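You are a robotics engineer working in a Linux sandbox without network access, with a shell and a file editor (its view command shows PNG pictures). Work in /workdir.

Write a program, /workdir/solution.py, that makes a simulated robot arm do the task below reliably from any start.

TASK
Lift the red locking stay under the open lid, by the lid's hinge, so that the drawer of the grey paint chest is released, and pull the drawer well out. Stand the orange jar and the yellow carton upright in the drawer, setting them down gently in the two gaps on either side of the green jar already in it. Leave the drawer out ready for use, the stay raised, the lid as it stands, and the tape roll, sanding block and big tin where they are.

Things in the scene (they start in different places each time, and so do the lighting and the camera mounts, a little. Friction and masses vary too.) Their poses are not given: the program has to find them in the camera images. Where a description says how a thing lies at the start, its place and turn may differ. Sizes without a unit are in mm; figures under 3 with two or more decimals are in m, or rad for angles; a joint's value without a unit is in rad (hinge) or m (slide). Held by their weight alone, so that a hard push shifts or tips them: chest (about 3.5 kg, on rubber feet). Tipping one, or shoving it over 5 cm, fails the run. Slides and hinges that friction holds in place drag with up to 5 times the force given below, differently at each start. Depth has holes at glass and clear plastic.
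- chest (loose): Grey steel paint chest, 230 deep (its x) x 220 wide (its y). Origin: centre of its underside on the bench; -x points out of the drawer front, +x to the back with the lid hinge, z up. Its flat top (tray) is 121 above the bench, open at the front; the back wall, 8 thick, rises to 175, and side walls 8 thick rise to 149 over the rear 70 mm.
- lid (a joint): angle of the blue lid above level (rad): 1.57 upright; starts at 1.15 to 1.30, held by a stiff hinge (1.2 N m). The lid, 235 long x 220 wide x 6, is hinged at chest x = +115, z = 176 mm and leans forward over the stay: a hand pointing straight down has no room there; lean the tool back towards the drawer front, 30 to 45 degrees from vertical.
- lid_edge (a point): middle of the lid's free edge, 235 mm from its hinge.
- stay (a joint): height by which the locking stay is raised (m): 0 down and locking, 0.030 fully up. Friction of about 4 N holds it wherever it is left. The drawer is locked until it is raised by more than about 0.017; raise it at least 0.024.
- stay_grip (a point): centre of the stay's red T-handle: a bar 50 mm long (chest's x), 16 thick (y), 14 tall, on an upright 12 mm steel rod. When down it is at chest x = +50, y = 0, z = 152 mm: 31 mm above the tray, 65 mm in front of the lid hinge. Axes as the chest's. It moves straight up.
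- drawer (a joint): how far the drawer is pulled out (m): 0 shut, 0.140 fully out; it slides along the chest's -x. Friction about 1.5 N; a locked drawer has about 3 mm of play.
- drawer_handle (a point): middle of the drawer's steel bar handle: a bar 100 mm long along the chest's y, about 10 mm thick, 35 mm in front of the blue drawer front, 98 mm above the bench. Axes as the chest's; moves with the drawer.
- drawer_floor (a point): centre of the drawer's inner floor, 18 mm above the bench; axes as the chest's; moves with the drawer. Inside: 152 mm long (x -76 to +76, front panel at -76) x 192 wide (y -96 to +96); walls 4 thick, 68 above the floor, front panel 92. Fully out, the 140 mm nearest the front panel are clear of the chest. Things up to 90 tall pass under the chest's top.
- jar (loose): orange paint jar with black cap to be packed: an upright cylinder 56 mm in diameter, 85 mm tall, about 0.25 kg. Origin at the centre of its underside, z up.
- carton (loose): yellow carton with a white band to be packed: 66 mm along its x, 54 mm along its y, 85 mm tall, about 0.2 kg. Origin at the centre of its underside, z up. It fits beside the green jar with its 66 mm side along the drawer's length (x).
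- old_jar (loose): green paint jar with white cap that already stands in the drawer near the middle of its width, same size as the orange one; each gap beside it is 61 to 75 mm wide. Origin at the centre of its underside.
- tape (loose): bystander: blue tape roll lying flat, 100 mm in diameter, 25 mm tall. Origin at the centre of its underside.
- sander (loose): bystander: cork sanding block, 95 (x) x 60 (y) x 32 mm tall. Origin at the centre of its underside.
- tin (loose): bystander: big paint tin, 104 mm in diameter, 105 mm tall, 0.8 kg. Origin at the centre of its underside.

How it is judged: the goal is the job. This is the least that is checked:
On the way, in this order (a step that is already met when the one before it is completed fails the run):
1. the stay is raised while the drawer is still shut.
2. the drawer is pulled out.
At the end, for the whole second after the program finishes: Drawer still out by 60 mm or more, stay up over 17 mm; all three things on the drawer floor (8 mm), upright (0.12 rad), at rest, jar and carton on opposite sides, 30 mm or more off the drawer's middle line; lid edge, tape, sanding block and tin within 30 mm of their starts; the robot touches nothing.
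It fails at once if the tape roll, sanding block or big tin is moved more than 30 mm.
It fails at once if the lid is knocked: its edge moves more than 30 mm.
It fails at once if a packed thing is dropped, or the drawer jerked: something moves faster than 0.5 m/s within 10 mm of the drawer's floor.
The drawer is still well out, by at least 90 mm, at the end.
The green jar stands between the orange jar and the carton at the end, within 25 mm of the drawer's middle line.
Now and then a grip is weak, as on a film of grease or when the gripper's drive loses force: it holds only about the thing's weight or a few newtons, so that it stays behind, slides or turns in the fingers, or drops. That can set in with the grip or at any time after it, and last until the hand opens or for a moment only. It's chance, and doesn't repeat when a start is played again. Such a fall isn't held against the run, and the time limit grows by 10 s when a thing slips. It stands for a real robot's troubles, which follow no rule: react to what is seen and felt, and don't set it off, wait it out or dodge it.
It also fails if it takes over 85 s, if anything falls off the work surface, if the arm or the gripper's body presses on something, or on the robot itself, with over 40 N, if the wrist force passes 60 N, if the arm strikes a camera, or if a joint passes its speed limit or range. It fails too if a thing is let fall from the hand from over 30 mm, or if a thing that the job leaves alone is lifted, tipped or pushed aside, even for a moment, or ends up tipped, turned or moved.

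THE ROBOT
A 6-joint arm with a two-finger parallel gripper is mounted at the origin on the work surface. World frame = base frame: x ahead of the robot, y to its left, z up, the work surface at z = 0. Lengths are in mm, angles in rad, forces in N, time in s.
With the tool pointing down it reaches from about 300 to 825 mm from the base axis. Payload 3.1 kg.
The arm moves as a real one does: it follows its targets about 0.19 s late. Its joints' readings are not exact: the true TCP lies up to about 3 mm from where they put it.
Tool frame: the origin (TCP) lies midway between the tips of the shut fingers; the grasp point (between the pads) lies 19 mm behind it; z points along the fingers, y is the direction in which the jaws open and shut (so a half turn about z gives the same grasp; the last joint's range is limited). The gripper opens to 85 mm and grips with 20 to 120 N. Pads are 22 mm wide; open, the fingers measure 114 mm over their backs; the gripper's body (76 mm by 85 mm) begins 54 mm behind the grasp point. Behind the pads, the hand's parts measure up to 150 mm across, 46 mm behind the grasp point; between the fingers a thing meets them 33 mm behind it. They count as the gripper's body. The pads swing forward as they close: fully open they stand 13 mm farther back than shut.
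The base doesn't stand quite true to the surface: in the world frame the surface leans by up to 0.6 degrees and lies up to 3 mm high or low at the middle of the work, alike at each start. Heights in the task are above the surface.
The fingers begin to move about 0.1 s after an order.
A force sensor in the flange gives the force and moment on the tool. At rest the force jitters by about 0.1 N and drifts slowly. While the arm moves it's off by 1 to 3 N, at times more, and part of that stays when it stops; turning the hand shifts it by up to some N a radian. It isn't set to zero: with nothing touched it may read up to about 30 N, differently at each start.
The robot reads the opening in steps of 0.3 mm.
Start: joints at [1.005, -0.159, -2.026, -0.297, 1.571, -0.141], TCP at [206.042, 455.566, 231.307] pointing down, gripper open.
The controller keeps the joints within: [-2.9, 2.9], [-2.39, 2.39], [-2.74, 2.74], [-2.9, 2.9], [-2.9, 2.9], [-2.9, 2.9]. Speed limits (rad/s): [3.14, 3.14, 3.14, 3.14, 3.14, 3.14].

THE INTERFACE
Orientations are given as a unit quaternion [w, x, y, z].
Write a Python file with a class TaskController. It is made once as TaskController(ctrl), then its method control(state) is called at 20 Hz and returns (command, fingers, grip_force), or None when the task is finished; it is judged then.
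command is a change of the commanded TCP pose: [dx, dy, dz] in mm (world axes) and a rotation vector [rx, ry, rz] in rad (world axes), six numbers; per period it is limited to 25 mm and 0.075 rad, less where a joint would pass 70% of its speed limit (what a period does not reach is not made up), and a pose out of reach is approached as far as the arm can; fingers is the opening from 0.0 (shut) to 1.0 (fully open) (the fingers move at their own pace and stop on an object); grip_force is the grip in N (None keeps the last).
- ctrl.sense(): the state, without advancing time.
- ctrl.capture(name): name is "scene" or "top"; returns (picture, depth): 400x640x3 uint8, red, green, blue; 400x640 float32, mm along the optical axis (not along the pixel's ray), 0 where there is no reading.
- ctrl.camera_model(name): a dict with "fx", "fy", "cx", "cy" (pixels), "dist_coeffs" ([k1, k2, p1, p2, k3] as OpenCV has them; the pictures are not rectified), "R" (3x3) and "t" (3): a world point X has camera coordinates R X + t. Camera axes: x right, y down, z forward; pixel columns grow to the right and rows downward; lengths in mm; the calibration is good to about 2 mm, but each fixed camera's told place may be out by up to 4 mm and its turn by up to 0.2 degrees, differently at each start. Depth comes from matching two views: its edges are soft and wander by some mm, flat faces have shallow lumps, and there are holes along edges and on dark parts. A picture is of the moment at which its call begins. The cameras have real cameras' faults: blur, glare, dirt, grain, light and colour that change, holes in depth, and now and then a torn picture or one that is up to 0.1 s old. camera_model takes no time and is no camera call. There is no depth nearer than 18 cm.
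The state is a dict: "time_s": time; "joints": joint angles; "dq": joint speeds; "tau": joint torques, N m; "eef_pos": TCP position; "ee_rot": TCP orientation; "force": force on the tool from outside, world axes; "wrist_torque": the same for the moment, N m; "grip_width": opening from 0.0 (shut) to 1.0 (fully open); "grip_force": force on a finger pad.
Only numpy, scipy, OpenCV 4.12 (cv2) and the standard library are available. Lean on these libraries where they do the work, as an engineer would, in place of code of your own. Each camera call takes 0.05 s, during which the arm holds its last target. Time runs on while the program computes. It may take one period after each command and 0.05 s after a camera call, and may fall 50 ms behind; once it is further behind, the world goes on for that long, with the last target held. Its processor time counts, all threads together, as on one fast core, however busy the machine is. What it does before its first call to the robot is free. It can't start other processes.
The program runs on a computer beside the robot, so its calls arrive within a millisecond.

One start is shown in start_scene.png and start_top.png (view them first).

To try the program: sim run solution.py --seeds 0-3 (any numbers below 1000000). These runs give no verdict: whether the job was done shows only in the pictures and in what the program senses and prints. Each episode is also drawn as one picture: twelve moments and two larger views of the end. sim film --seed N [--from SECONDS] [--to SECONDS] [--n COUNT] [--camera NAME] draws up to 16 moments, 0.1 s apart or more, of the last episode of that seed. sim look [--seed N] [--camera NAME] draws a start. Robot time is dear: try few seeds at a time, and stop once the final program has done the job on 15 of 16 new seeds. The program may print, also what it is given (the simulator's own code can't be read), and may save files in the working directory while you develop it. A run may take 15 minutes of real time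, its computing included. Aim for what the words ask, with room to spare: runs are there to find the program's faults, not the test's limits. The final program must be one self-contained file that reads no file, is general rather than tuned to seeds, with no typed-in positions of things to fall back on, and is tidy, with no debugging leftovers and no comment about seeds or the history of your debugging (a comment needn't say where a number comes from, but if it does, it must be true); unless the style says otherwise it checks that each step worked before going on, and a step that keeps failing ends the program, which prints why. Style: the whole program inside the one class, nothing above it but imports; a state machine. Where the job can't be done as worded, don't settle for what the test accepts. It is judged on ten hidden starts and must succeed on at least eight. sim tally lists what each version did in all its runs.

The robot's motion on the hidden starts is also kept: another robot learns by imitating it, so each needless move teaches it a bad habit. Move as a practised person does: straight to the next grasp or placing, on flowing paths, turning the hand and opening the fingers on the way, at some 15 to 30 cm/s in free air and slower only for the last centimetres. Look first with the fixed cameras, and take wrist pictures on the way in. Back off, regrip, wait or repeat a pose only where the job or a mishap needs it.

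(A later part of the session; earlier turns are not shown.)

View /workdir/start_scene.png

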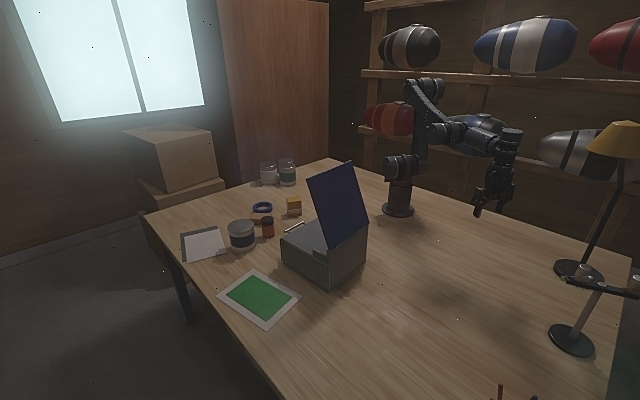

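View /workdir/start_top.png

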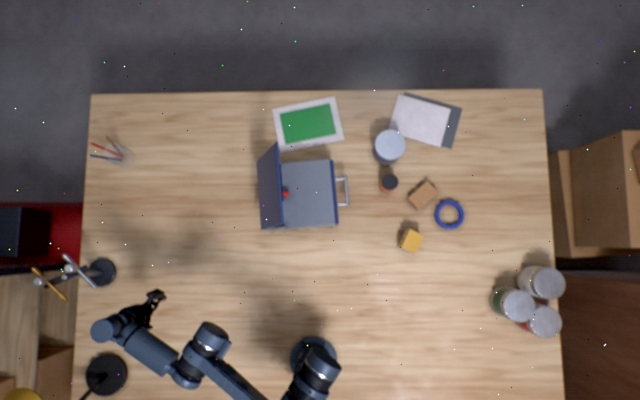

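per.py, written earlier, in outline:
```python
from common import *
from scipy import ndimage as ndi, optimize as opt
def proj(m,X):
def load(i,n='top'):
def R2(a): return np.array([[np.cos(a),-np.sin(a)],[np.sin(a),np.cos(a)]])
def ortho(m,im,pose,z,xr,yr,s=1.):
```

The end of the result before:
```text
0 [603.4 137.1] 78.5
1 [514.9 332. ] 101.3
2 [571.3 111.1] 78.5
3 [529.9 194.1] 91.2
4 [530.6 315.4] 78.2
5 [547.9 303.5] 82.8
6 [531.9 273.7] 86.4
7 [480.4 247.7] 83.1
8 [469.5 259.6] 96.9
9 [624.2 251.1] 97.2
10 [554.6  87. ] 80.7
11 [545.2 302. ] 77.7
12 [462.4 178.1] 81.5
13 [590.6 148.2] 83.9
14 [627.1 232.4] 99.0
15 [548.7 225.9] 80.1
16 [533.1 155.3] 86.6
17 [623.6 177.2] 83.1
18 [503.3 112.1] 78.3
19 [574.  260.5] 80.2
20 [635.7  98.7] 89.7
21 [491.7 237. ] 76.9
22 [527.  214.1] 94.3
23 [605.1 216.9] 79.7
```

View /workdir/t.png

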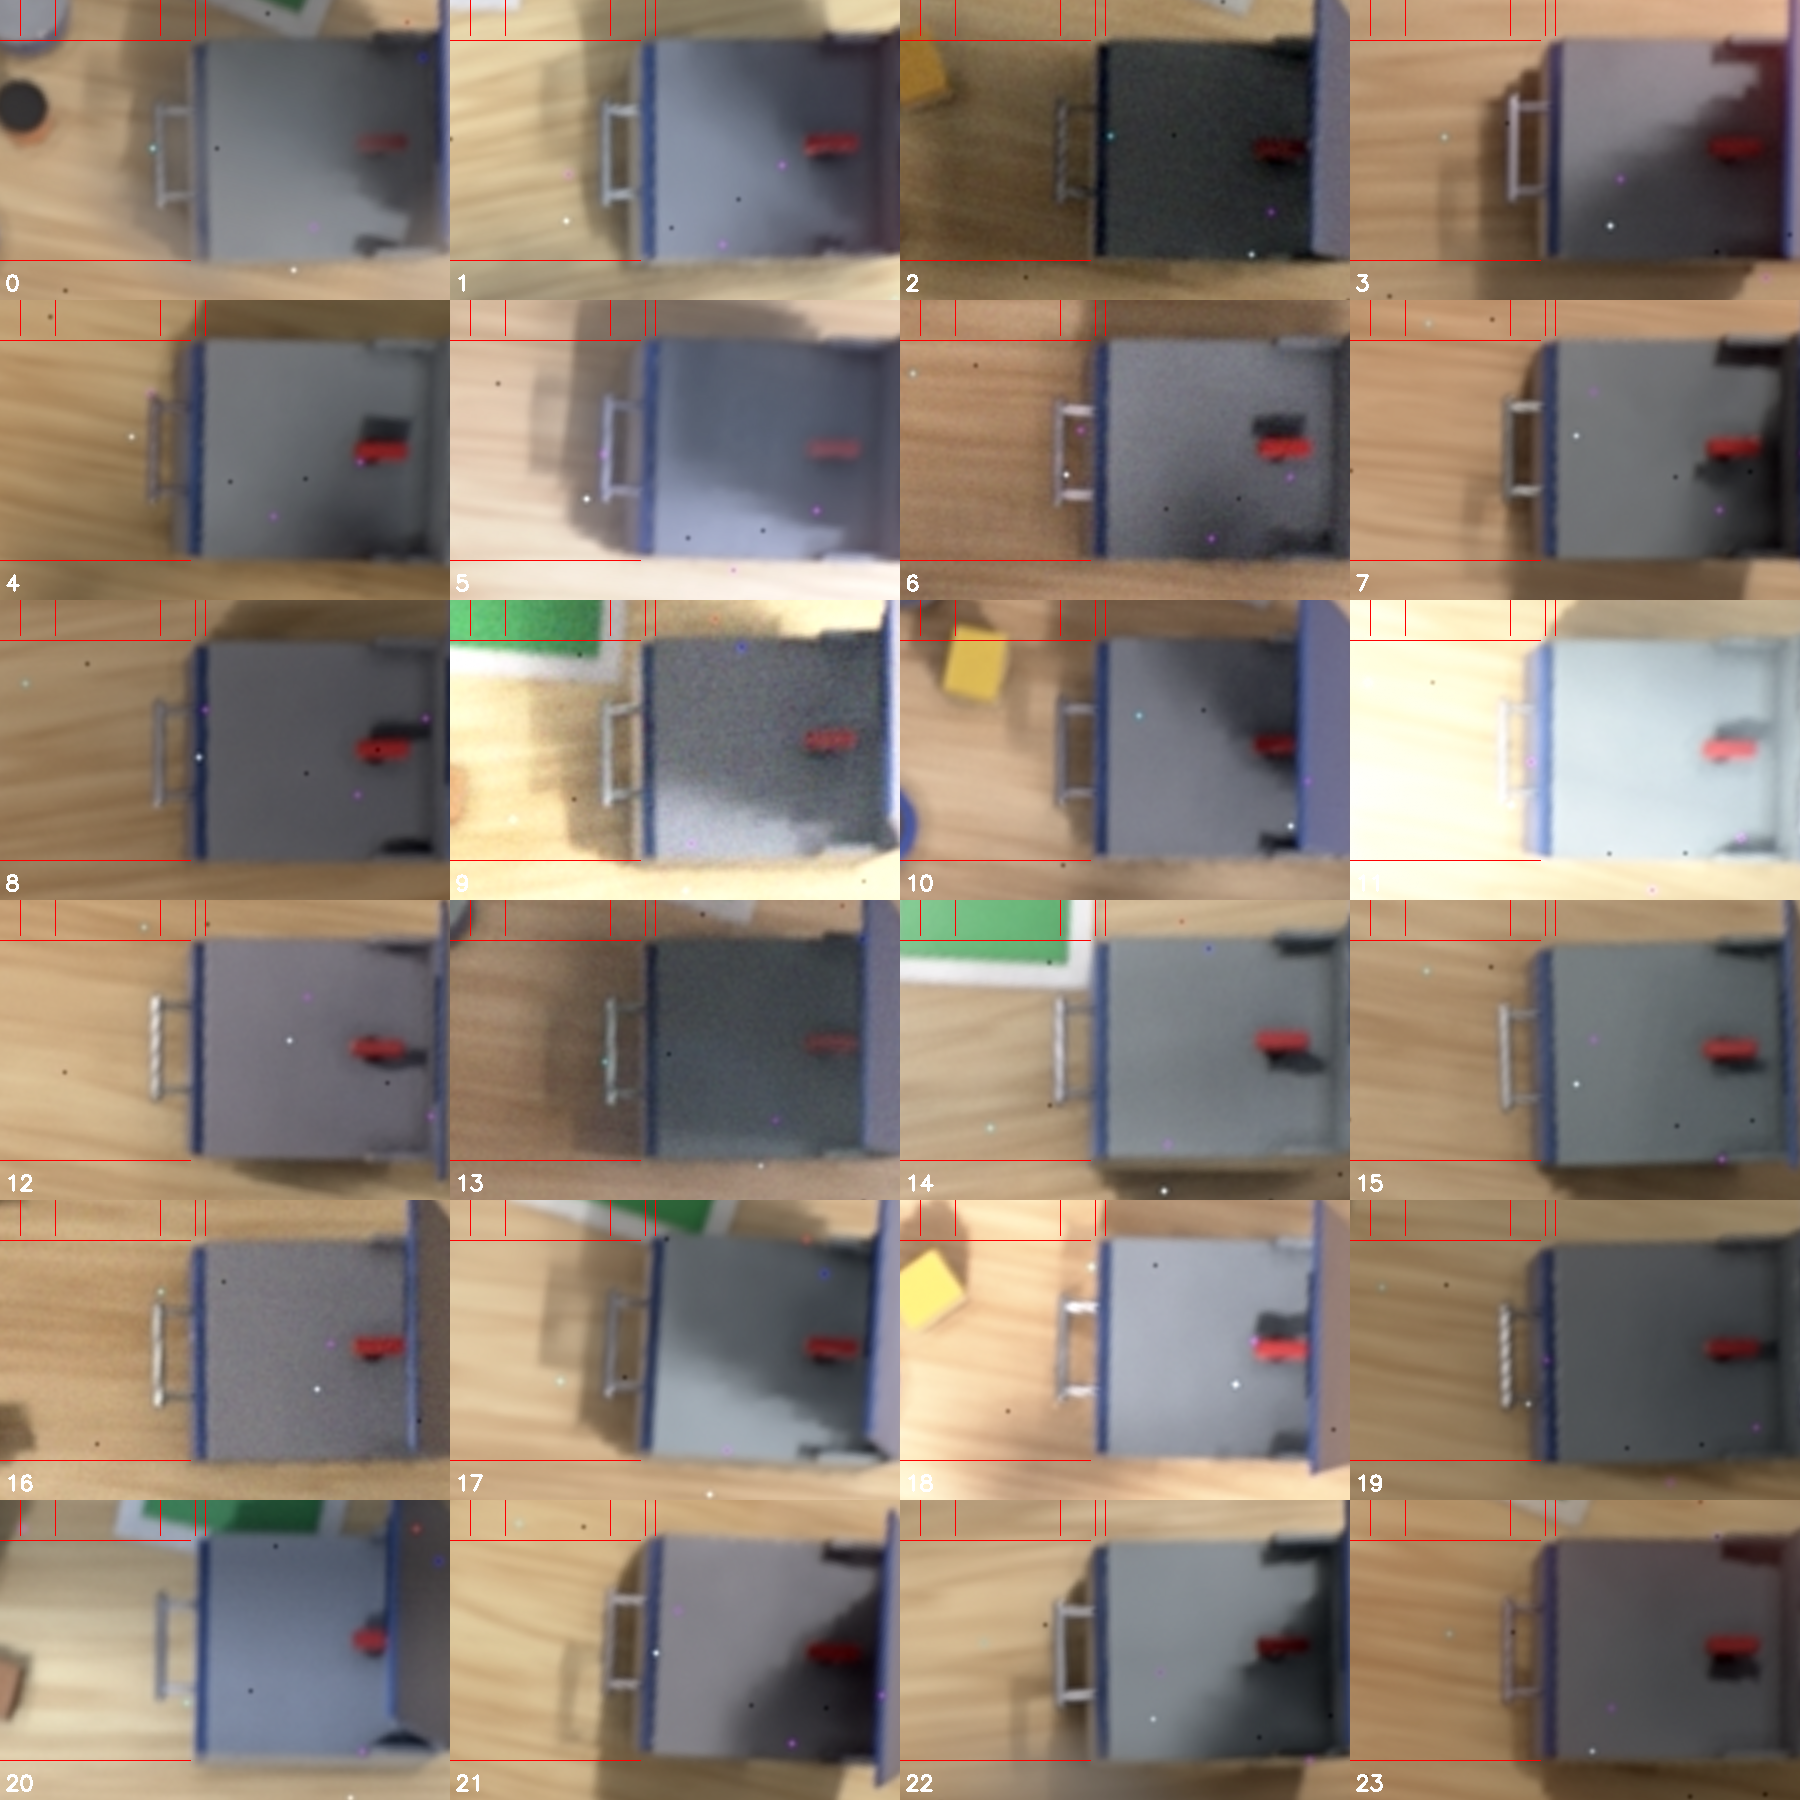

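```bash
cd /workdir; cat > sid.py <<'E'
import numpy as np, pickle
from scipy.spatial.transform import Rotation as Rot
class TaskController:
    def __init__(s, ctrl):
        s.c=ctrl; s.log=[]; s.g=s.run()
    def mv(s,d,r,T,f=1.0,hold=14):
        n=int(T*20); u=np.linspace(0,1,n+1); w=np.diff(u**3*(10-15*u+6*u*u))
        for k in w: yield (np.r_[np.array(d)*k,np.array(r)*k],f,40)
        for k in range(hold): yield (np.zeros(6),f,40)
    def run(s):
        yield from s.mv([0,0,0],[0,0,0],.2,hold=4)
        yield from s.mv([100,-450,60],[0,0,0],2.2,.5)
        yield from s.mv([230,-20,0],[0.65,0,0],1.5,.3)
        yield from s.mv([0,-200,-50],[-0.65,0,0],1.5,1)
        yield from s.mv([100,-150,0],[0,0,-1.2],1.5,0)
        yield from s.mv([-250,0,-60],[0,0,0],1.5,.5)
        yield (np.array([0,0,10,0,0,0.]),.5,40)
        yield from s.mv([0,0,0],[0,0,0],.2,.5)
    def control(s, st):
        c=next(s.g,None); s.log.append((st,c))
        if c is None: pickle.dump(s.log,open('/workdir/data/sid.pkl','wb'))
        return c
E
sim run sid.py --seeds 4; cat > a1.py <<'E'
import pickle,numpy as np
from scipy.spatial.transform import Rotation as Rot
np.set_printoptions(precision=2,suppress=True,linewidth=220)
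L=pickle.load(open('data/sid.pkl','rb'))
p=L[0][0]['eef_pos'].copy(); R=Rot.from_quat(L[0][0]['ee_rot'],scalar_first=True)
for i,(s,c) in enumerate(L[:-1]):
    Rs=Rot.from_quat(s['ee_rot'],scalar_first=True)
    if i%4==0 or i>len(L)-22: print('%.2f'%s['time_s'],p,s['eef_pos']-p,(Rs*R.inv()).as_rotvec()*1000,s['joints'],s['force'],'%.1f'%(s['grip_width']*85),c[1])
    p=p+c[0][:3]; R=Rot.from_rotvec(c[0][3:])*R
E
python3 a1.py
```

```text
seed 4: ran (14.35 s)
  peaks (forces smoothed over 0.04 s; joint_speed as a share of its limit): {'wrist_N': 1.87, 'joint_speed': 0.4}
seed 4 drawn, picture: /workdir/pics/film_25_4.png
1 run
0.00 [203.45 452.47 226.07] [0. 0. 0.] [0. 0. 0.] [ 1.01 -0.16 -2.03 -0.29  1.57 -0.14] [-8.66 -0.85 -2.55] 85.1 1.0
0.20 [203.45 452.47 226.07] [ 0.01 -0.    0.05] [ 0.08 -0.06 -0.01] [ 1.01 -0.16 -2.03 -0.29  1.57 -0.14] [-8.46 -0.91 -2.68] 85.1 1.0
0.40 [203.45 452.47 226.07] [ 0.02 -0.01  0.05] [ 0.09 -0.07 -0.03] [ 1.01 -0.16 -2.03 -0.29  1.57 -0.14] [-8.5  -0.93 -2.43] 85.1 0.5
0.60 [204.11 449.53 226.47] [-0.65  2.88 -0.19] [ 0.31 -0.22 -0.06] [ 1.   -0.16 -2.03 -0.29  1.57 -0.14] [-8.37 -0.96 -3.03] 73.0 0.5
0.80 [207.94 432.26 228.77] [-2.72 18.21  3.34] [10.8  -6.8   2.43] [ 1.   -0.17 -2.04 -0.29  1.57 -0.15] [-7.84 -0.25 -2.16] 43.9 0.5
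1.00 [216.34 394.46 233.81] [-6.27 36.49  1.8 ] [13.83 -8.56  3.71] [ 0.97 -0.23 -2.07 -0.27  1.57 -0.18] [-8.07  0.15 -3.09] 42.4 0.5
1.20 [229.12 336.95 241.48] [-9.29 53.86  0.18] [14.44 -9.14  3.38] [ 0.9  -0.34 -2.14 -0.23  1.57 -0.25] [-8.66 -0.14 -3.37] 42.4 0.5
1.40 [244.98 265.61 250.99] [-11.    66.59  -0.63] [ 15.29 -10.44   3.49] [ 0.78 -0.5  -2.21 -0.14  1.57 -0.37] [-8.04 -0.36 -3.42] 42.4 0.5
1.60 [261.93 189.33 261.16] [-10.9   71.82  -0.83] [ 15.96 -12.55   3.61] [ 0.61 -0.67 -2.26 -0.03  1.57 -0.54] [-8.57 -0.65 -2.51] 42.4 0.5
1.80 [277.78 117.99 270.67] [-9.29 68.54 -0.53] [ 15.67 -14.94   3.29] [ 0.39 -0.81 -2.29  0.09  1.57 -0.76] [-7.93 -1.02 -2.73] 42.4 0.5
2.00 [290.56  60.49 278.34] [-7.58 57.24 -2.04] [ 13.62 -11.84   2.35] [ 0.16 -0.88 -2.29  0.17  1.57 -0.99] [-8.04 -1.07 -1.72] 42.4 0.5
2.20 [298.96  22.68 283.38] [-4.76 36.54 -2.9 ] [ 8.09 -6.78 -8.18] [-0.04 -0.9  -2.28  0.2   1.57 -1.17] [-7.39 -0.83 -2.22] 42.4 0.5
2.40 [302.8    5.41 285.68] [-2.35 18.12  0.75] [  5.11 -10.21  -7.52] [-0.15 -0.89 -2.26  0.2   1.57 -1.29] [-8.02 -1.02 -3.05] 42.4 0.5
2.60 [303.45   2.47 286.07] [0.22 5.26 3.18] [ 5.23 -9.33 -5.47] [-0.2  -0.88 -2.25  0.2   1.57 -1.34] [-8.65 -0.45 -2.46] 42.4 0.5
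2.80 [303.45   2.47 286.07] [1.81 2.82 4.54] [ 8.25 -8.89 -1.62] [-0.21 -0.87 -2.24  0.2   1.57 -1.36] [-8.61 -0.37 -2.37] 42.4 0.5
3.00 [303.45   2.47 286.07] [2.31 2.96 4.9 ] [ 9.81 -8.8  -0.06] [-0.21 -0.87 -2.24  0.2   1.57 -1.36] [-8.49 -0.39 -2.68] 42.4 0.5
3.20 [303.45   2.47 286.07] [2.46 3.08 5.06] [10.43 -8.94  0.18] [-0.21 -0.87 -2.24  0.2   1.57 -1.36] [-8.56 -0.54 -2.58] 42.4 0.5
3.40 [304.07   2.42 286.07] [1.9  3.2  5.13] [ 8.98 -9.07  0.22] [-0.21 -0.87 -2.24  0.2   1.57 -1.36] [-8.33 -0.54 -2.52] 42.4 0.3
3.60 [316.77   1.31 286.07] [-9.07  4.47  4.44] [-18.39  -5.59   0.55] [-0.22 -0.86 -2.24  0.2   1.58 -1.36] [-8.14 -0.27 -2.64] 25.5 0.3
3.80 [351.72  -1.73 286.07] [-27.12   9.94   5.08] [-66.72  -8.24   8.39] [-0.23 -0.8  -2.21  0.17  1.63 -1.39] [-9.11  0.03 -2.5 ] 25.5 0.3
4.00 [404.12  -6.28 286.07] [-43.33  11.01   5.23] [-115.14   -5.37    7.52] [-0.28 -0.65 -2.14  0.13  1.72 -1.44] [-9.35 -1.75 -3.42] 25.5 0.3
4.20 [460.44 -11.18 286.07] [-48.24  12.03   5.41] [-128.51   -3.48    6.82] [-0.33 -0.46 -2.03  0.11  1.85 -1.5 ] [-7.96 -1.71 -3.43] 25.5 0.3
4.40 [505.42 -15.09 286.07] [-37.87  10.57   6.27] [-106.81   -8.89    5.  ] [-0.37 -0.25 -1.89  0.11  1.99 -1.56] [-8.51 -1.36 -3.2 ] 25.5 0.3
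4.60 [529.03 -17.15 286.07] [-19.84   5.43   4.97] [-56.28  -7.63  -2.93] [-0.4  -0.1  -1.76  0.15  2.09 -1.61] [-8.03 -1.2  -4.55] 25.5 0.3
4.80 [533.45 -17.53 286.07] [-2.92  2.29  4.22] [-8.43 -7.47 -6.63] [-0.41 -0.02 -1.69  0.18  2.14 -1.64] [-7.98 -2.49 -3.82] 25.5 0.3
5.00 [533.45 -17.53 286.07] [2.07 2.69 5.02] [ 7.68 -8.06 -6.04] [-0.41 -0.   -1.67  0.19  2.16 -1.64] [-8.38 -1.04 -4.25] 25.5 0.3
5.20 [533.45 -17.53 286.07] [2.6  2.92 5.36] [10.11 -8.14 -5.88] [-0.41  0.   -1.67  0.19  2.16 -1.64] [-8.45 -1.03 -4.31] 25.5 0.3
5.40 [533.45 -17.53 286.07] [2.61 2.97 5.32] [10.58 -7.84 -5.89] [-0.41  0.   -1.67  0.19  2.16 -1.64] [-8.46 -0.94 -4.34] 25.5 0.3
5.60 [533.45 -18.06 285.94] [2.6  3.52 5.4 ] [12.45 -7.64 -5.9 ] [-0.41  0.   -1.67  0.19  2.16 -1.64] [-8.38 -0.78 -4.17] 25.5 1
5.80 [533.45 -29.11 283.18] [ 2.18 13.74  7.58] [44.99 -6.08 -5.  ] [-0.41  0.   -1.67  0.19  2.16 -1.64] [-8.3  -0.98 -3.92] 53.4 1
6.00 [533.45 -59.5  275.58] [ 2.91 29.74 12.62] [ 94.17 -10.27  -0.14] [-0.42  0.   -1.67  0.17  2.11 -1.64] [-8.33 -1.13 -4.36] 81.3 1
6.20 [ 533.45 -105.07  264.19] [ 4.78 42.83 19.07] [135.98 -16.81   2.11] [-0.43  0.01 -1.67  0.11  2.01 -1.64] [-7.82 -0.1  -3.01] 85.1 1
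6.40 [ 533.45 -154.04  251.95] [ 5.04 46.87 19.72] [149.66 -16.7    4.06] [-0.46  0.02 -1.69  0.01  1.88 -1.63] [-7.71 -1.34 -3.07] 85.1 1
6.60 [ 533.45 -193.16  242.17] [ 5.25 39.24 17.72] [125.86 -15.9    2.05] [-0.48  0.03 -1.72 -0.1   1.75 -1.63] [-8.07 -0.67 -2.94] 85.1 1
6.80 [ 533.45 -213.69  237.04] [ 4.95 22.88 13.9 ] [ 75.85 -15.36  -0.56] [-0.49  0.05 -1.75 -0.2   1.64 -1.64] [-8.62 -0.12 -3.26] 85.1 1
7.00 [ 533.45 -217.53  236.07] [4.08 7.69 9.48] [ 28.02 -13.76  -1.45] [-0.5   0.06 -1.77 -0.26  1.59 -1.65] [-8.09 -1.11 -2.56] 85.1 1
7.20 [ 533.45 -217.53  236.07] [3.16 3.63 6.55] [ 13.05 -11.08  -0.47] [-0.5   0.07 -1.78 -0.27  1.57 -1.65] [-7.87 -0.66 -2.47] 85.1 1
7.40 [ 533.45 -217.53  236.07] [2.82 3.17 5.72] [ 10.96 -10.11  -0.09] [-0.5   0.07 -1.78 -0.28  1.57 -1.65] [-7.69 -0.37 -2.3 ] 85.1 1
7.60 [ 533.45 -217.53  236.07] [2.67 3.12 5.41] [10.77 -9.69 -0.03] [-0.5   0.07 -1.78 -0.28  1.57 -1.65] [-7.82 -0.38 -2.59] 85.1 1
7.80 [ 533.72 -217.93  236.07] [2.35 3.5  5.29] [10.78 -9.54  3.17] [-0.5   0.07 -1.78 -0.28  1.57 -1.65] [-7.84 -0.26 -2.61] 85.1 0
8.00 [ 539.24 -226.22  236.07] [-3.41 10.94  2.7 ] [12.67 -6.13 58.39] [-0.5   0.07 -1.78 -0.28  1.57 -1.64] [-8.2   0.49 -2.15] 58.7 0
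8.20 [ 554.44 -249.01  236.07] [-10.76  24.15   2.4 ] [ 10.87  -8.48 156.04] [-0.51  0.1  -1.75 -0.28  1.57 -1.56] [-8.51 -0.23 -2.87] 28.2 0
8.40 [ 577.22 -283.18  236.07] [-15.01  38.09   3.1 ] [  6.51 -12.68 245.13] [-0.53  0.17 -1.67 -0.27  1.57 -1.39] [-9.81  0.9  -3.09] 0.3 0
8.60 [ 601.71 -319.91  236.07] [-15.79  42.56   3.  ] [  7.98 -17.7  270.02] [-0.55  0.27 -1.55 -0.25  1.58 -1.15] [-9.54  0.8  -3.4 ] 0.0 0
8.80 [ 621.27 -349.25  236.07] [-11.75  36.78   2.6 ] [  4.59 -17.48 225.56] [-0.58  0.38 -1.41 -0.22  1.58 -0.9 ] [-7.92  2.14 -2.27] 0.0 0
9.00 [ 631.53 -364.65  236.07] [-5.2  22.61  2.02] [  2.49 -16.56 128.82] [-0.6   0.47 -1.29 -0.18  1.58 -0.7 ] [-7.92  2.58 -3.03] 0.0 0
9.20 [ 633.45 -367.53  236.07] [-0.74  6.95  1.61] [ -3.67 -11.92  35.33] [-0.61  0.51 -1.22 -0.16  1.57 -0.6 ] [-8.3   3.68 -2.09] 0.0 0
9.40 [ 633.45 -367.53  236.07] [1.97 3.67 3.68] [ -4.63 -12.77   5.58] [-0.62  0.52 -1.2  -0.15  1.57 -0.57] [-8.55  3.33 -2.53] 0.0 0
9.60 [ 633.45 -367.53  236.07] [2.53 3.25 4.85] [ -5.11 -13.38   1.08] [-0.62  0.53 -1.2  -0.15  1.57 -0.56] [-8.41  3.01 -2.48] 0.0 0
9.80 [ 633.45 -367.53  236.07] [2.61 3.18 5.14] [ -5.16 -13.44   0.38] [-0.62  0.53 -1.19 -0.15  1.57 -0.56] [-8.22  2.91 -2.52] 0.0 0
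10.00 [ 632.78 -367.53  235.91] [3.31 3.2  5.36] [ -5.13 -13.4    0.28] [-0.62  0.53 -1.19 -0.15  1.57 -0.56] [-8.29  2.83 -2.56] 0.0 0.5
10.20 [ 618.97 -367.53  232.6 ] [15.19  2.5   7.33] [ -3.68 -11.36  -2.04] [-0.62  0.52 -1.2  -0.15  1.57 -0.56] [-7.67  3.94 -1.53] 28.2 0.5
10.40 [ 580.98 -367.53  223.48] [35.42  3.2  10.24] [-1.89 -8.99 -1.83] [-0.63  0.48 -1.28 -0.18  1.57 -0.58] [-7.95  3.43 -2.19] 42.4 0.5
10.60 [ 524.03 -367.53  209.81] [54.94  6.3  15.32] [-2.06 -9.56  4.56] [-0.66  0.39 -1.44 -0.25  1.57 -0.61] [-7.85  2.72 -2.99] 42.4 0.5
10.80 [ 462.81 -367.53  195.12] [60.97  6.56 17.69] [  1.11 -13.45   5.2 ] [-0.72  0.26 -1.63 -0.32  1.58 -0.67] [-7.47  2.31 -2.43] 42.4 0.5
11.00 [ 413.92 -367.53  183.39] [51.02  5.41 16.14] [  0.54 -14.36   3.74] [-0.78  0.14 -1.82 -0.39  1.58 -0.73] [-8.01  3.79 -2.26] 42.4 0.5
11.20 [ 388.26 -367.53  177.23] [27.3   0.8  11.65] [ -4.24 -10.27  -5.19] [-0.85  0.06 -1.95 -0.43  1.57 -0.79] [-12.59  -1.04  -2.64] 42.4 0.5
11.40 [ 383.45 -367.53  176.07] [9.52 1.96 7.2 ] [ -4.12 -11.83  -3.19] [-0.88  0.01 -2.01 -0.45  1.57 -0.82] [-8.71  3.45 -2.81] 42.4 0.5
11.60 [ 383.45 -367.53  176.07] [3.6  2.68 5.6 ] [ -4.92 -12.57  -1.09] [-0.89  0.   -2.03 -0.46  1.57 -0.83] [-8.18  3.02 -2.84] 42.4 0.5
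11.80 [ 383.45 -367.53  176.07] [2.72 2.95 5.33] [ -5.21 -12.82  -0.25] [-0.89 -0.   -2.03 -0.46  1.57 -0.83] [-7.77  3.17 -2.56] 42.4 0.5
12.00 [ 383.45 -367.53  176.07] [2.54 3.   5.27] [ -5.3  -12.89  -0.08] [-0.89 -0.   -2.03 -0.46  1.57 -0.84] [-7.63  3.1  -2.66] 42.4 0.5
12.05 [ 383.45 -367.53  176.07] [2.52 3.   5.26] [ -5.3  -12.9   -0.07] [-0.89 -0.   -2.03 -0.46  1.57 -0.84] [-7.7   3.06 -2.53] 42.4 0.5
12.10 [ 383.45 -367.53  176.07] [2.5  3.   5.26] [ -5.32 -12.91  -0.06] [-0.89 -0.   -2.03 -0.46  1.57 -0.84] [-7.72  3.09 -2.71] 42.4 0.5
12.15 [ 383.45 -367.53  186.07] [ 2.49  3.   -4.75] [ -5.31 -12.91  -0.06] [-0.89 -0.   -2.03 -0.46  1.57 -0.84] [-7.66  2.98 -2.79] 42.4 0.5
12.20 [ 383.45 -367.53  186.07] [ 2.4   3.03 -4.29] [ -5.9  -13.38  -0.13] [-0.89 -0.   -2.03 -0.46  1.57 -0.84] [-7.53  3.06 -3.4 ] 42.4 0.5
12.25 [ 383.45 -367.53  186.07] [ 1.84  3.72 -3.01] [ -5.08 -12.69  -0.11] [-0.89 -0.01 -2.03 -0.45  1.57 -0.84] [-8.17  3.8  -2.87] 42.4 0.5
12.30 [ 383.45 -367.53  186.07] [ 1.45  4.4  -1.87] [ -2.96 -11.42  -0.02] [-0.89 -0.01 -2.03 -0.45  1.57 -0.84] [-8.26  2.97 -3.26] 42.4 0.5
12.35 [ 383.45 -367.53  186.07] [ 1.58  4.34 -0.01] [ -2.94 -11.8   -0.03] [-0.89 -0.01 -2.03 -0.44  1.57 -0.84] [-8.    3.18 -2.05] 42.4 0.5
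12.40 [ 383.45 -367.53  186.07] [1.85 4.02 1.76] [ -3.78 -12.54  -0.03] [-0.89 -0.01 -2.02 -0.44  1.57 -0.84] [-8.09  3.07 -2.13] 42.4 0.5
12.45 [ 383.45 -367.53  186.07] [2.03 3.8  2.88] [ -4.16 -12.86  -0.02] [-0.89 -0.02 -2.02 -0.44  1.57 -0.84] [-8.33  3.13 -2.82] 42.4 0.5
12.50 [ 383.45 -367.53  186.07] [2.12 3.68 3.51] [ -4.23 -12.91  -0.03] [-0.89 -0.02 -2.02 -0.43  1.57 -0.84] [-8.32  3.15 -2.71] 42.4 0.5
12.55 [ 383.45 -367.53  186.07] [2.21 3.58 3.93] [ -4.26 -12.94  -0.01] [-0.89 -0.02 -2.02 -0.43  1.57 -0.84] [-8.04  3.25 -3.  ] 42.4 0.5
12.60 [ 383.45 -367.53  186.07] [2.28 3.48 4.24] [ -4.35 -13.    -0.02] [-0.89 -0.02 -2.02 -0.43  1.57 -0.84] [-8.3   3.4  -2.94] 42.4 0.5
12.65 [ 383.45 -367.53  186.07] [2.35 3.41 4.47] [ -4.43 -13.08  -0.  ] [-0.89 -0.02 -2.02 -0.43  1.57 -0.84] [-8.09  3.5  -2.65] 42.4 0.5
12.70 [ 383.45 -367.53  186.07] [2.4  3.34 4.65] [ -4.52 -13.15  -0.01] [-0.89 -0.02 -2.02 -0.43  1.57 -0.84] [-8.47  3.28 -2.46] 42.4 0.5
12.75 [ 383.45 -367.53  186.07] [2.45 3.29 4.78] [ -4.59 -13.2    0.01] [-0.89 -0.02 -2.02 -0.43  1.57 -0.84] [-8.49  3.26 -2.56] 42.4 0.5
12.80 [ 383.45 -367.53  186.07] [2.48 3.24 4.88] [ -4.65 -13.25  -0.01] [-0.89 -0.02 -2.02 -0.43  1.57 -0.84] [-8.31  3.03 -2.72] 42.4 0.5
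12.85 [ 383.45 -367.53  186.07] [2.51 3.21 4.96] [ -4.7  -13.3    0.01] [-0.89 -0.02 -2.02 -0.43  1.57 -0.84] [-8.39  3.12 -2.58] 42.4 0.5
12.90 [ 383.45 -367.53  186.07] [2.52 3.18 5.02] [ -4.75 -13.33  -0.01] [-0.89 -0.02 -2.02 -0.43  1.57 -0.84] [-8.34  3.2  -2.66] 42.4 0.5
12.95 [ 383.45 -367.53  186.07] [2.54 3.17 5.07] [ -4.78 -13.36   0.01] [-0.89 -0.02 -2.02 -0.43  1.57 -0.84] [-8.46  3.14 -2.75] 42.4 0.5
13.00 [ 383.45 -367.53  186.07] [2.55 3.15 5.11] [ -4.81 -13.38   0.  ] [-0.89 -0.02 -2.02 -0.43  1.57 -0.84] [-8.42  3.17 -2.53] 42.4 0.5
```

```bash
cd /workdir; cat > per2.py <<'E'
from per import *
import time
MIX=np.array([[.2,.2,.2],[.7,0,-.7],[-.5,1,-.5]],np.float32)
def profiles(m,im,pose,E,off):
    a,b=E[:,:2],E[:,2:4]; d=b-a; n=np.c_[d[:,1],-d[:,0]]/np.hypot(*d.T)[:,None]
    q=a[:,None,None]+d[:,None,None]*np.linspace(.1,.9,7)[None,:,None,None]+n[:,None,None]*off[None,None,:,None]
    W=q@R2(pose[2]).T+pose[:2]; Z=np.broadcast_to(E[:,4,None,None,None],q.shape[:3]+(1,))
    uv=proj(m,np.concatenate([W,Z],-1)).astype(np.float32).reshape(-1,len(off),2)
    return cv2.remap(im,uv[...,0],uv[...,1],cv2.INTER_CUBIC).reshape(q.shape[:3]+(3,)).mean(1),n,(a+b)/2,np.hypot(*d.T)
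def fit(m,im,pose,model,reach,turn):
    pose=np.array(pose,float)
    for r,t in ((reach,turn),(2.5,turn/4),(.8,turn/12)):
        C=(-m['R'].T@m['t'])[:2]; E=np.array(model((C-pose[:2])@R2(pose[2])),float)
        off=np.arange(-24,24.1,.5)
        pr,n,mid,L=profiles(m,im,pose,E,off)
        g=np.linalg.norm(ndi.gaussian_filter1d(pr@MIX.T,2.5,axis=1,order=1),axis=2)
        g=g/np.sqrt(g.max(1,keepdims=True)+1e-3)*L[:,None]
        s=np.linspace(-1,1,13); G=np.stack(np.meshgrid(s*r,s*r,s*t if t else [0]),-1).reshape(-1,3)
        J=np.c_[n,mid[:,0]*n[:,1]-mid[:,1]*n[:,0]]; O=J@G.T
        sc=sum(np.interp(o,off,gi) for o,gi in zip(O,g)); b=G[np.argmax(sc)]
        pose+=np.r_[R2(pose[2])@b[:2],b[2]]
    return pose,sc.max()/L.sum()
def chest_model(c):
    E=[]
    for s in (-1,1):
        for x in (-110,-60,-10):
            E.append((x,110*s,x+50,110*s,121))
        E.append((27,8*s,50,8*s,159))
    for y in (-100,-50,0,50):
        E.append((-115,y,-115,y+50,110 if c[0]<-115 else 121)); E.append((-127,y,-127,y+50,110))
    for y in (-35,0):
        E+= [(-157,y,-157,y+35,98),(-167,y,-167,y+35,98)]
    return E
def box_model(c):
    K=np.array([(33,27),(-33,27),(-33,-27),(33,-27),(33,27)]); E=[]
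    for a,b in zip(K,K[1:]):
        mid=(a+b)/2; E+=[(*a,*mid,85),(*mid,*b,85)]
        if (c-mid)@mid>0: E+=[(*a,*mid,0),(*mid,*b,0)]
    return E
def cap_model(c,r=27,cap=16):
    a=np.linspace(0,2*np.pi,17); K=r*np.c_[np.cos(a),np.sin(a)]
    return [(*p,*q,85-cap*(c@(p+q)>0)) for p,q in zip(K,K[1:])]
def disc(r):
    k=np.hypot(*np.mgrid[-15:16,-15:16]); return k<=r
def mean(a,k): return cv2.filter2D(a.astype(np.float32),-1,(k/k.sum()).astype(np.float32))
def things(m,im,P):
    h=P[...,2]; C=-m['R'].T@m['t']; ray=rays(m)@m['R']; W=C+ray*((85-C[2])/ray[...,2:])
    r=np.hypot(W[...,0],W[...,1]); ok=(r>280)&(r<850)
    top=((h>65)&(h<100))+.5*np.isnan(h); tall=(h>65)+.5*np.isnan(h)
    shape=(mean(top,disc(6.5))-mean(tall,disc(15)&~disc(12.5)))*ok
    c=mean(im,disc(5)); yel=(np.minimum(c[...,0],c[...,1])-c[...,2])/(c.mean(2)+20)
    bench=np.median(im[ok&(abs(h)<10)].mean(1))
    out=[]
    for sc in (shape*np.clip(yel,0,.4)/.4, shape*np.clip(1.2-c.max(2)/bench,0,.5)*2):
        v,u=np.unravel_index(np.argmax(cv2.GaussianBlur(sc,(0,0),1.5)),sc.shape); out.append((W[v,u,:2],sc[v,u]))
    return out
if __name__=='__main__':
    T=[];PR=[];U=[];CR=[]
    for i in range(24):
        m,im,P=load(i); c0=chest0(P); t=time.time(); c,s=fit(m,im,c0,chest_model,9,.07)
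        (pc,sc),(pj,sj)=things(m,im,P)
        f=sorted([fit(m,im,[*pc,a],box_model,8,.3) for a in np.arange(6)*np.pi/6],key=lambda x:-x[1])
        b=f[0][0]; alt=max(x[1] for x in f if abs(np.sin(x[0][2]-b[2]))>.5)
        j,s2=fit(m,im,[*pj,0],cap_model,8,0)
        print(i,'chest',c[:2],'%.1f'%np.degrees(c[2]),(c-c0)*[1,1,57],'| carton %.2f'%sc,b*[1,1,57.3],b[:2]-pc,'%.2f %.2f'%(f[0][1],alt),'| jar %.2f'%sj,j[:2],j[:2]-pj,'%.2f'%(time.time()-t))
        o=ortho(m,im,c,110,(-200,100),(-130,130)); PR.append(o)
        o=ortho(m,im,b,85,(-55,55),(-55,55),.5).clip(0,255).astype(np.uint8)[...,::-1].copy(); cv2.rectangle(o,(44,56),(176,164),(255,0,0),1); cv2.putText(o,str(i),(5,20),0,.7,(0,0,255),2)
        o2=ortho(m,im,j,85,(-55,55),(-55,55),.5).clip(0,255).astype(np.uint8)[...,::-1].copy(); cv2.circle(o2,(110,110),54,(0,255,0),1)
        T.append(np.hstack([o,o2]))
        C=(-m['R'].T@m['t'])[:2]; d=C-j[:2]; CR.append(ortho(m,im,[*j[:2],np.arctan2(d[1],d[0])],85,(-55,55),(-55,55),.25))
    cv2.imwrite('t.png',np.vstack([np.hstack(T[i:i+4]) for i in range(0,24,4)]))
    A=np.mean(PR,0); 
    for x in range(-172,-105,2): print(x,A[100:160,x+200].mean(0))
    B=np.mean(CR,0); print('cap across',[(y,int(B[y*4+220,216:224,0].mean())) for y in range(-34,35,2)]); print('along',[(y,int(B[216:224,y*4+220,0].mean())) for y in range(-34,50,2)])
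    cv2.imwrite('s.png',cv2.resize(A[...,::-1]*1.4,None,fx=3,fy=3))
E
python3 per2.py
```

View /workdir/t.png

View /workdir/pics/film_25_4.png

```text
0 chest [604.2 138.9] 77.5 [ 0.8  1.8 -1. ] | carton 0.99 [ 534.2 -383.4   65.7] [ 1.3 -2.9] 1.11 0.93 | jar 0.99 [ 591.4 -168.9] [ 3.6 -3.6] 0.13
1 chest [515.  331.4] 101.2 [ 0.1 -0.7 -0.2] | carton 1.00 [ 575.  -198.8   52.1] [ 1.7 -0. ] 1.29 1.02 | jar 1.00 [ 460.6 -398.9] [ 0.9 -3.5] 0.12
2 chest [570. 114.] 79.5 [-1.4  2.9  1. ] | carton 1.00 [ 601.  -211.6  148.6] [ 3.8 -4.3] 1.13 0.80 | jar 1.00 [ 480.8 -311.1] [ 0.  -7.5] 0.12
3 chest [529.4 199.3] 92.1 [-0.5  5.2  0.8] | carton 1.00 [ 502.2 -203.    -9.6] [3.3 1.2] 1.29 0.90 | jar 1.00 [ 550.1 -339.9] [ 5.1 -0.4] 0.13
4 chest [529.  312.7] 79.2 [-1.7 -2.7  1. ] | carton 1.00 [ 442.3 -423.3   35. ] [-0.1  0.4] 0.99 0.86 | jar 1.00 [ 630.7 -314.3] [ 1.8 -5.8] 0.12
5 chest [547.5 303.5] 84.3 [-0.4  0.   1.5] | carton 1.00 [ 549.6 -153.8   31.9] [ 4.6 -0.1] 1.48 1.05 | jar 0.99 [ 569.9 -326.1] [-1.8 -1.3] 0.14
6 chest [530.9 275.3] 87.1 [-1.   1.6  0.7] | carton 0.99 [ 356.7 -344.7  132.6] [ 1.2 -6.2] 1.16 0.96 | jar 0.97 [ 519.2 -175.2] [ 3.2 -0.4] 0.12
7 chest [481.5 248. ] 83.3 [1.1 0.3 0.2] | carton 1.00 [ 542.2 -437.7   49.6] [ 3.2 -6.1] 1.11 0.95 | jar 0.95 [ 407.2 -183.6] [ 0.8 -0.4] 0.13
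8 chest [466.8 260.4] 97.3 [-2.7  0.8  0.3] | carton 1.00 [ 514.1 -249.2   64.5] [-1.2 -5.6] 1.17 0.90 | jar 1.00 [ 642.2 -286.2] [ 1.8 -4.9] 0.12
9 chest [624.7 250.4] 97.0 [ 0.5 -0.6 -0.2] | carton 1.00 [ 549.9 -328.    -4.3] [ 0.5 -3.9] 1.16 0.94 | jar 1.00 [ 491.  -447.8] [ 0.  -4.4] 0.13
10 chest [555.3  89.3] 81.1 [0.8 2.2 0.3] | carton 0.99 [ 606.  -172.4    1.9] [ 1.2 -4.8] 1.34 0.98 | jar 1.00 [ 484.9 -440.7] [ 0.5 -8.8] 0.12
11 chest [543.8 298.4] 78.0 [-1.5 -3.6  0.3] | carton 0.67 [ 549.8 -373.6   97.9] [1.3 0. ] 1.18 0.83 | jar 0.99 [ 389.8 -308.4] [-3.6  0.5] 0.12
12 chest [464.  175.7] 81.8 [ 1.6 -2.4  0.3] | carton 0.97 [ 628.5 -269.8   -5.7] [ 3.  -1.8] 1.20 0.85 | jar 1.00 [ 392.4 -369.5] [-0.9 -4. ] 0.13
13 chest [590.9 150.8] 83.9 [0.3 2.6 0. ] | carton 1.00 [ 507.9 -267.6   71. ] [ 1.6 -1.1] 0.95 0.72 | jar 0.97 [ 407.3 -502.6] [ 2.7 -4. ] 0.12
14 chest [627.6 234.2] 99.3 [0.6 1.7 0.3] | carton 1.00 [ 474.4 -443.8   21.2] [ 2.4 -6.4] 1.24 0.95 | jar 1.00 [ 380.6 -343.3] [ 0.9 -4. ] 0.12
15 chest [546.5 224.3] 78.4 [-2.2 -1.5 -1.7] | carton 0.82 [ 653.6 -263.4   62.9] [ 2.7 -6.7] 1.45 0.98 | jar 0.97 [ 523.5 -340.7] [ 0.9 -5.3] 0.12
16 chest [530.7 154.6] 86.1 [-2.4 -0.7 -0.5] | carton 1.00 [ 425.9 -218.1   65.7] [-1.3 -2.3] 1.36 1.05 | jar 1.00 [ 546.7 -376.4] [ 1.3 -2.7] 0.12
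17 chest [622. 180.] 86.8 [-1.6  2.8  3.7] | carton 1.00 [ 552.5 -394.7   28.6] [ 4.6 -0.9] 1.06 1.05 | jar 0.96 [ 528.  -226.1] [ 2.2 -3.6] 0.13
18 chest [504.7 115.6] 79.5 [1.4 3.4 1.2] | carton 1.00 [ 505.2 -196.5   43.1] [ 3.3 -2.5] 1.54 1.02 | jar 1.00 [ 494.5 -332.6] [-1.6 -4.4] 0.12
19 chest [571.9 259.7] 79.1 [-2.1 -0.7 -1.2] | carton 0.75 [ 435.6 -348.7  131.4] [ 2.4 -9.6] 0.93 0.74 | jar 1.00 [ 574.4 -175.2] [ 3.6 -2.2] 0.12
20 chest [638.7 101.6] 90.4 [3.  3.  0.7] | carton 1.00 [ 399.2 -266.9  129.3] [-0.6 -1.7] 1.31 0.96 | jar 1.00 [ 520.3 -494.5] [-2.7 -4. ] 0.13
21 chest [492.6 237.9] 79.9 [0.9 0.9 3. ] | carton 1.00 [ 617.5 -150.7  120. ] [ 1.9 -2.5] 1.24 0.92 | jar 0.96 [ 512.  -283.4] [-0.9 -3.5] 0.12
22 chest [525.7 216.2] 93.7 [-1.3  2.1 -0.7] | carton 0.94 [ 415.5 -361.8  -14.3] [3.1 2.4] 0.88 0.73 | jar 1.00 [ 567.2 -351.2] [ 1.3 -6.2] 0.12
23 chest [604.8 217.4] 79.9 [-0.3  0.5  0.2] | carton 1.00 [ 586.9 -352.    22.4] [ 2.1 -4.3] 1.10 0.77 | jar 1.00 [ 399.9 -299. ] [ 0. -4.] 0.12
-172 [146.3 127.2 107.1]
-170 [141.3 125.2 110.1]
-168 [139.7 126.8 117.2]
-166 [142.8 133.1 128.2]
-164 [146.2 138.7 136.9]
-162 [143.6 136.9 135.9]
-160 [133.5 126.  123.3]
-158 [120.7 111.2 105.1]
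-156 [113.4 101.2  90.9]
-154 [113.9  99.2  84.5]
-152 [117.7 101.   83.1]
-150 [119.8 101.8  82.1]
-148 [119.9 101.3  81.1]
-146 [118.9 100.3  80.5]
-144 [117.7  99.4  80.8]
-142 [116.8  99.2  82. ]
-140 [116.7  99.8  84.3]
-138 [117.4 101.4  87.9]
-136 [118.4 103.6  92.6]
-134 [118.8 105.6  98.4]
-132 [116.8 106.  103.8]
-130 [110.7 103.2 107.6]
-128 [ 99.6  96.1 108.3]
-126 [ 85.7  86.4 106.2]
-124 [ 71.6  76.3 102.2]
-122 [61.1 68.5 97.7]
-120 [56.5 65.2 94.5]
-118 [61.  69.3 95.9]
-116 [ 73.9  81.1 103.3]
-114 [ 91.7  97.5 114.8]
-112 [107.1 111.8 124.9]
-110 [116.7 120.6 130.9]
-108 [120.6 124.1 132.6]
-106 [120.9 124.2 131.9]
cap across [(-34, 169), (-32, 162), (-30, 150), (-28, 133), (-26, 111), (-24, 89), (-22, 73), (-20, 66), (-18, 64), (-16, 64), (-14, 64), (-12, 64), (-10, 64), (-8, 64), (-6, 65), (-4, 65), (-2, 65), (0, 65), (2, 66), (4, 65), (6, 65), (8, 65), (10, 65), (12, 65), (14, 65), (16, 65), (18, 66), (20, 69), (22, 79), (24, 96), (26, 116), (28, 137), (30, 154), (32, 166), (34, 170)]
along [(-34, 171), (-32, 168), (-30, 161), (-28, 145), (-26, 120), (-24, 95), (-22, 76), (-20, 67), (-18, 64), (-16, 65), (-14, 65), (-12, 65), (-10, 65), (-8, 65), (-6, 65), (-4, 65), (-2, 65), (0, 65), (2, 65), (4, 65), (6, 65), (8, 65), (10, 65), (12, 65), (14, 65), (16, 65), (18, 66), (20, 66), (22, 67), (24, 72), (26, 80), (28, 94), (30, 111), (32, 129), (34, 144), (36, 152), (38, 156), (40, 156), (42, 156), (44, 157), (46, 159), (48, 162)]
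[ WARN:0@5.934] global loadsave.cpp:1063 imwrite_ Unsupported depth image for selected encoder is fallbacked to CV_8U.
```

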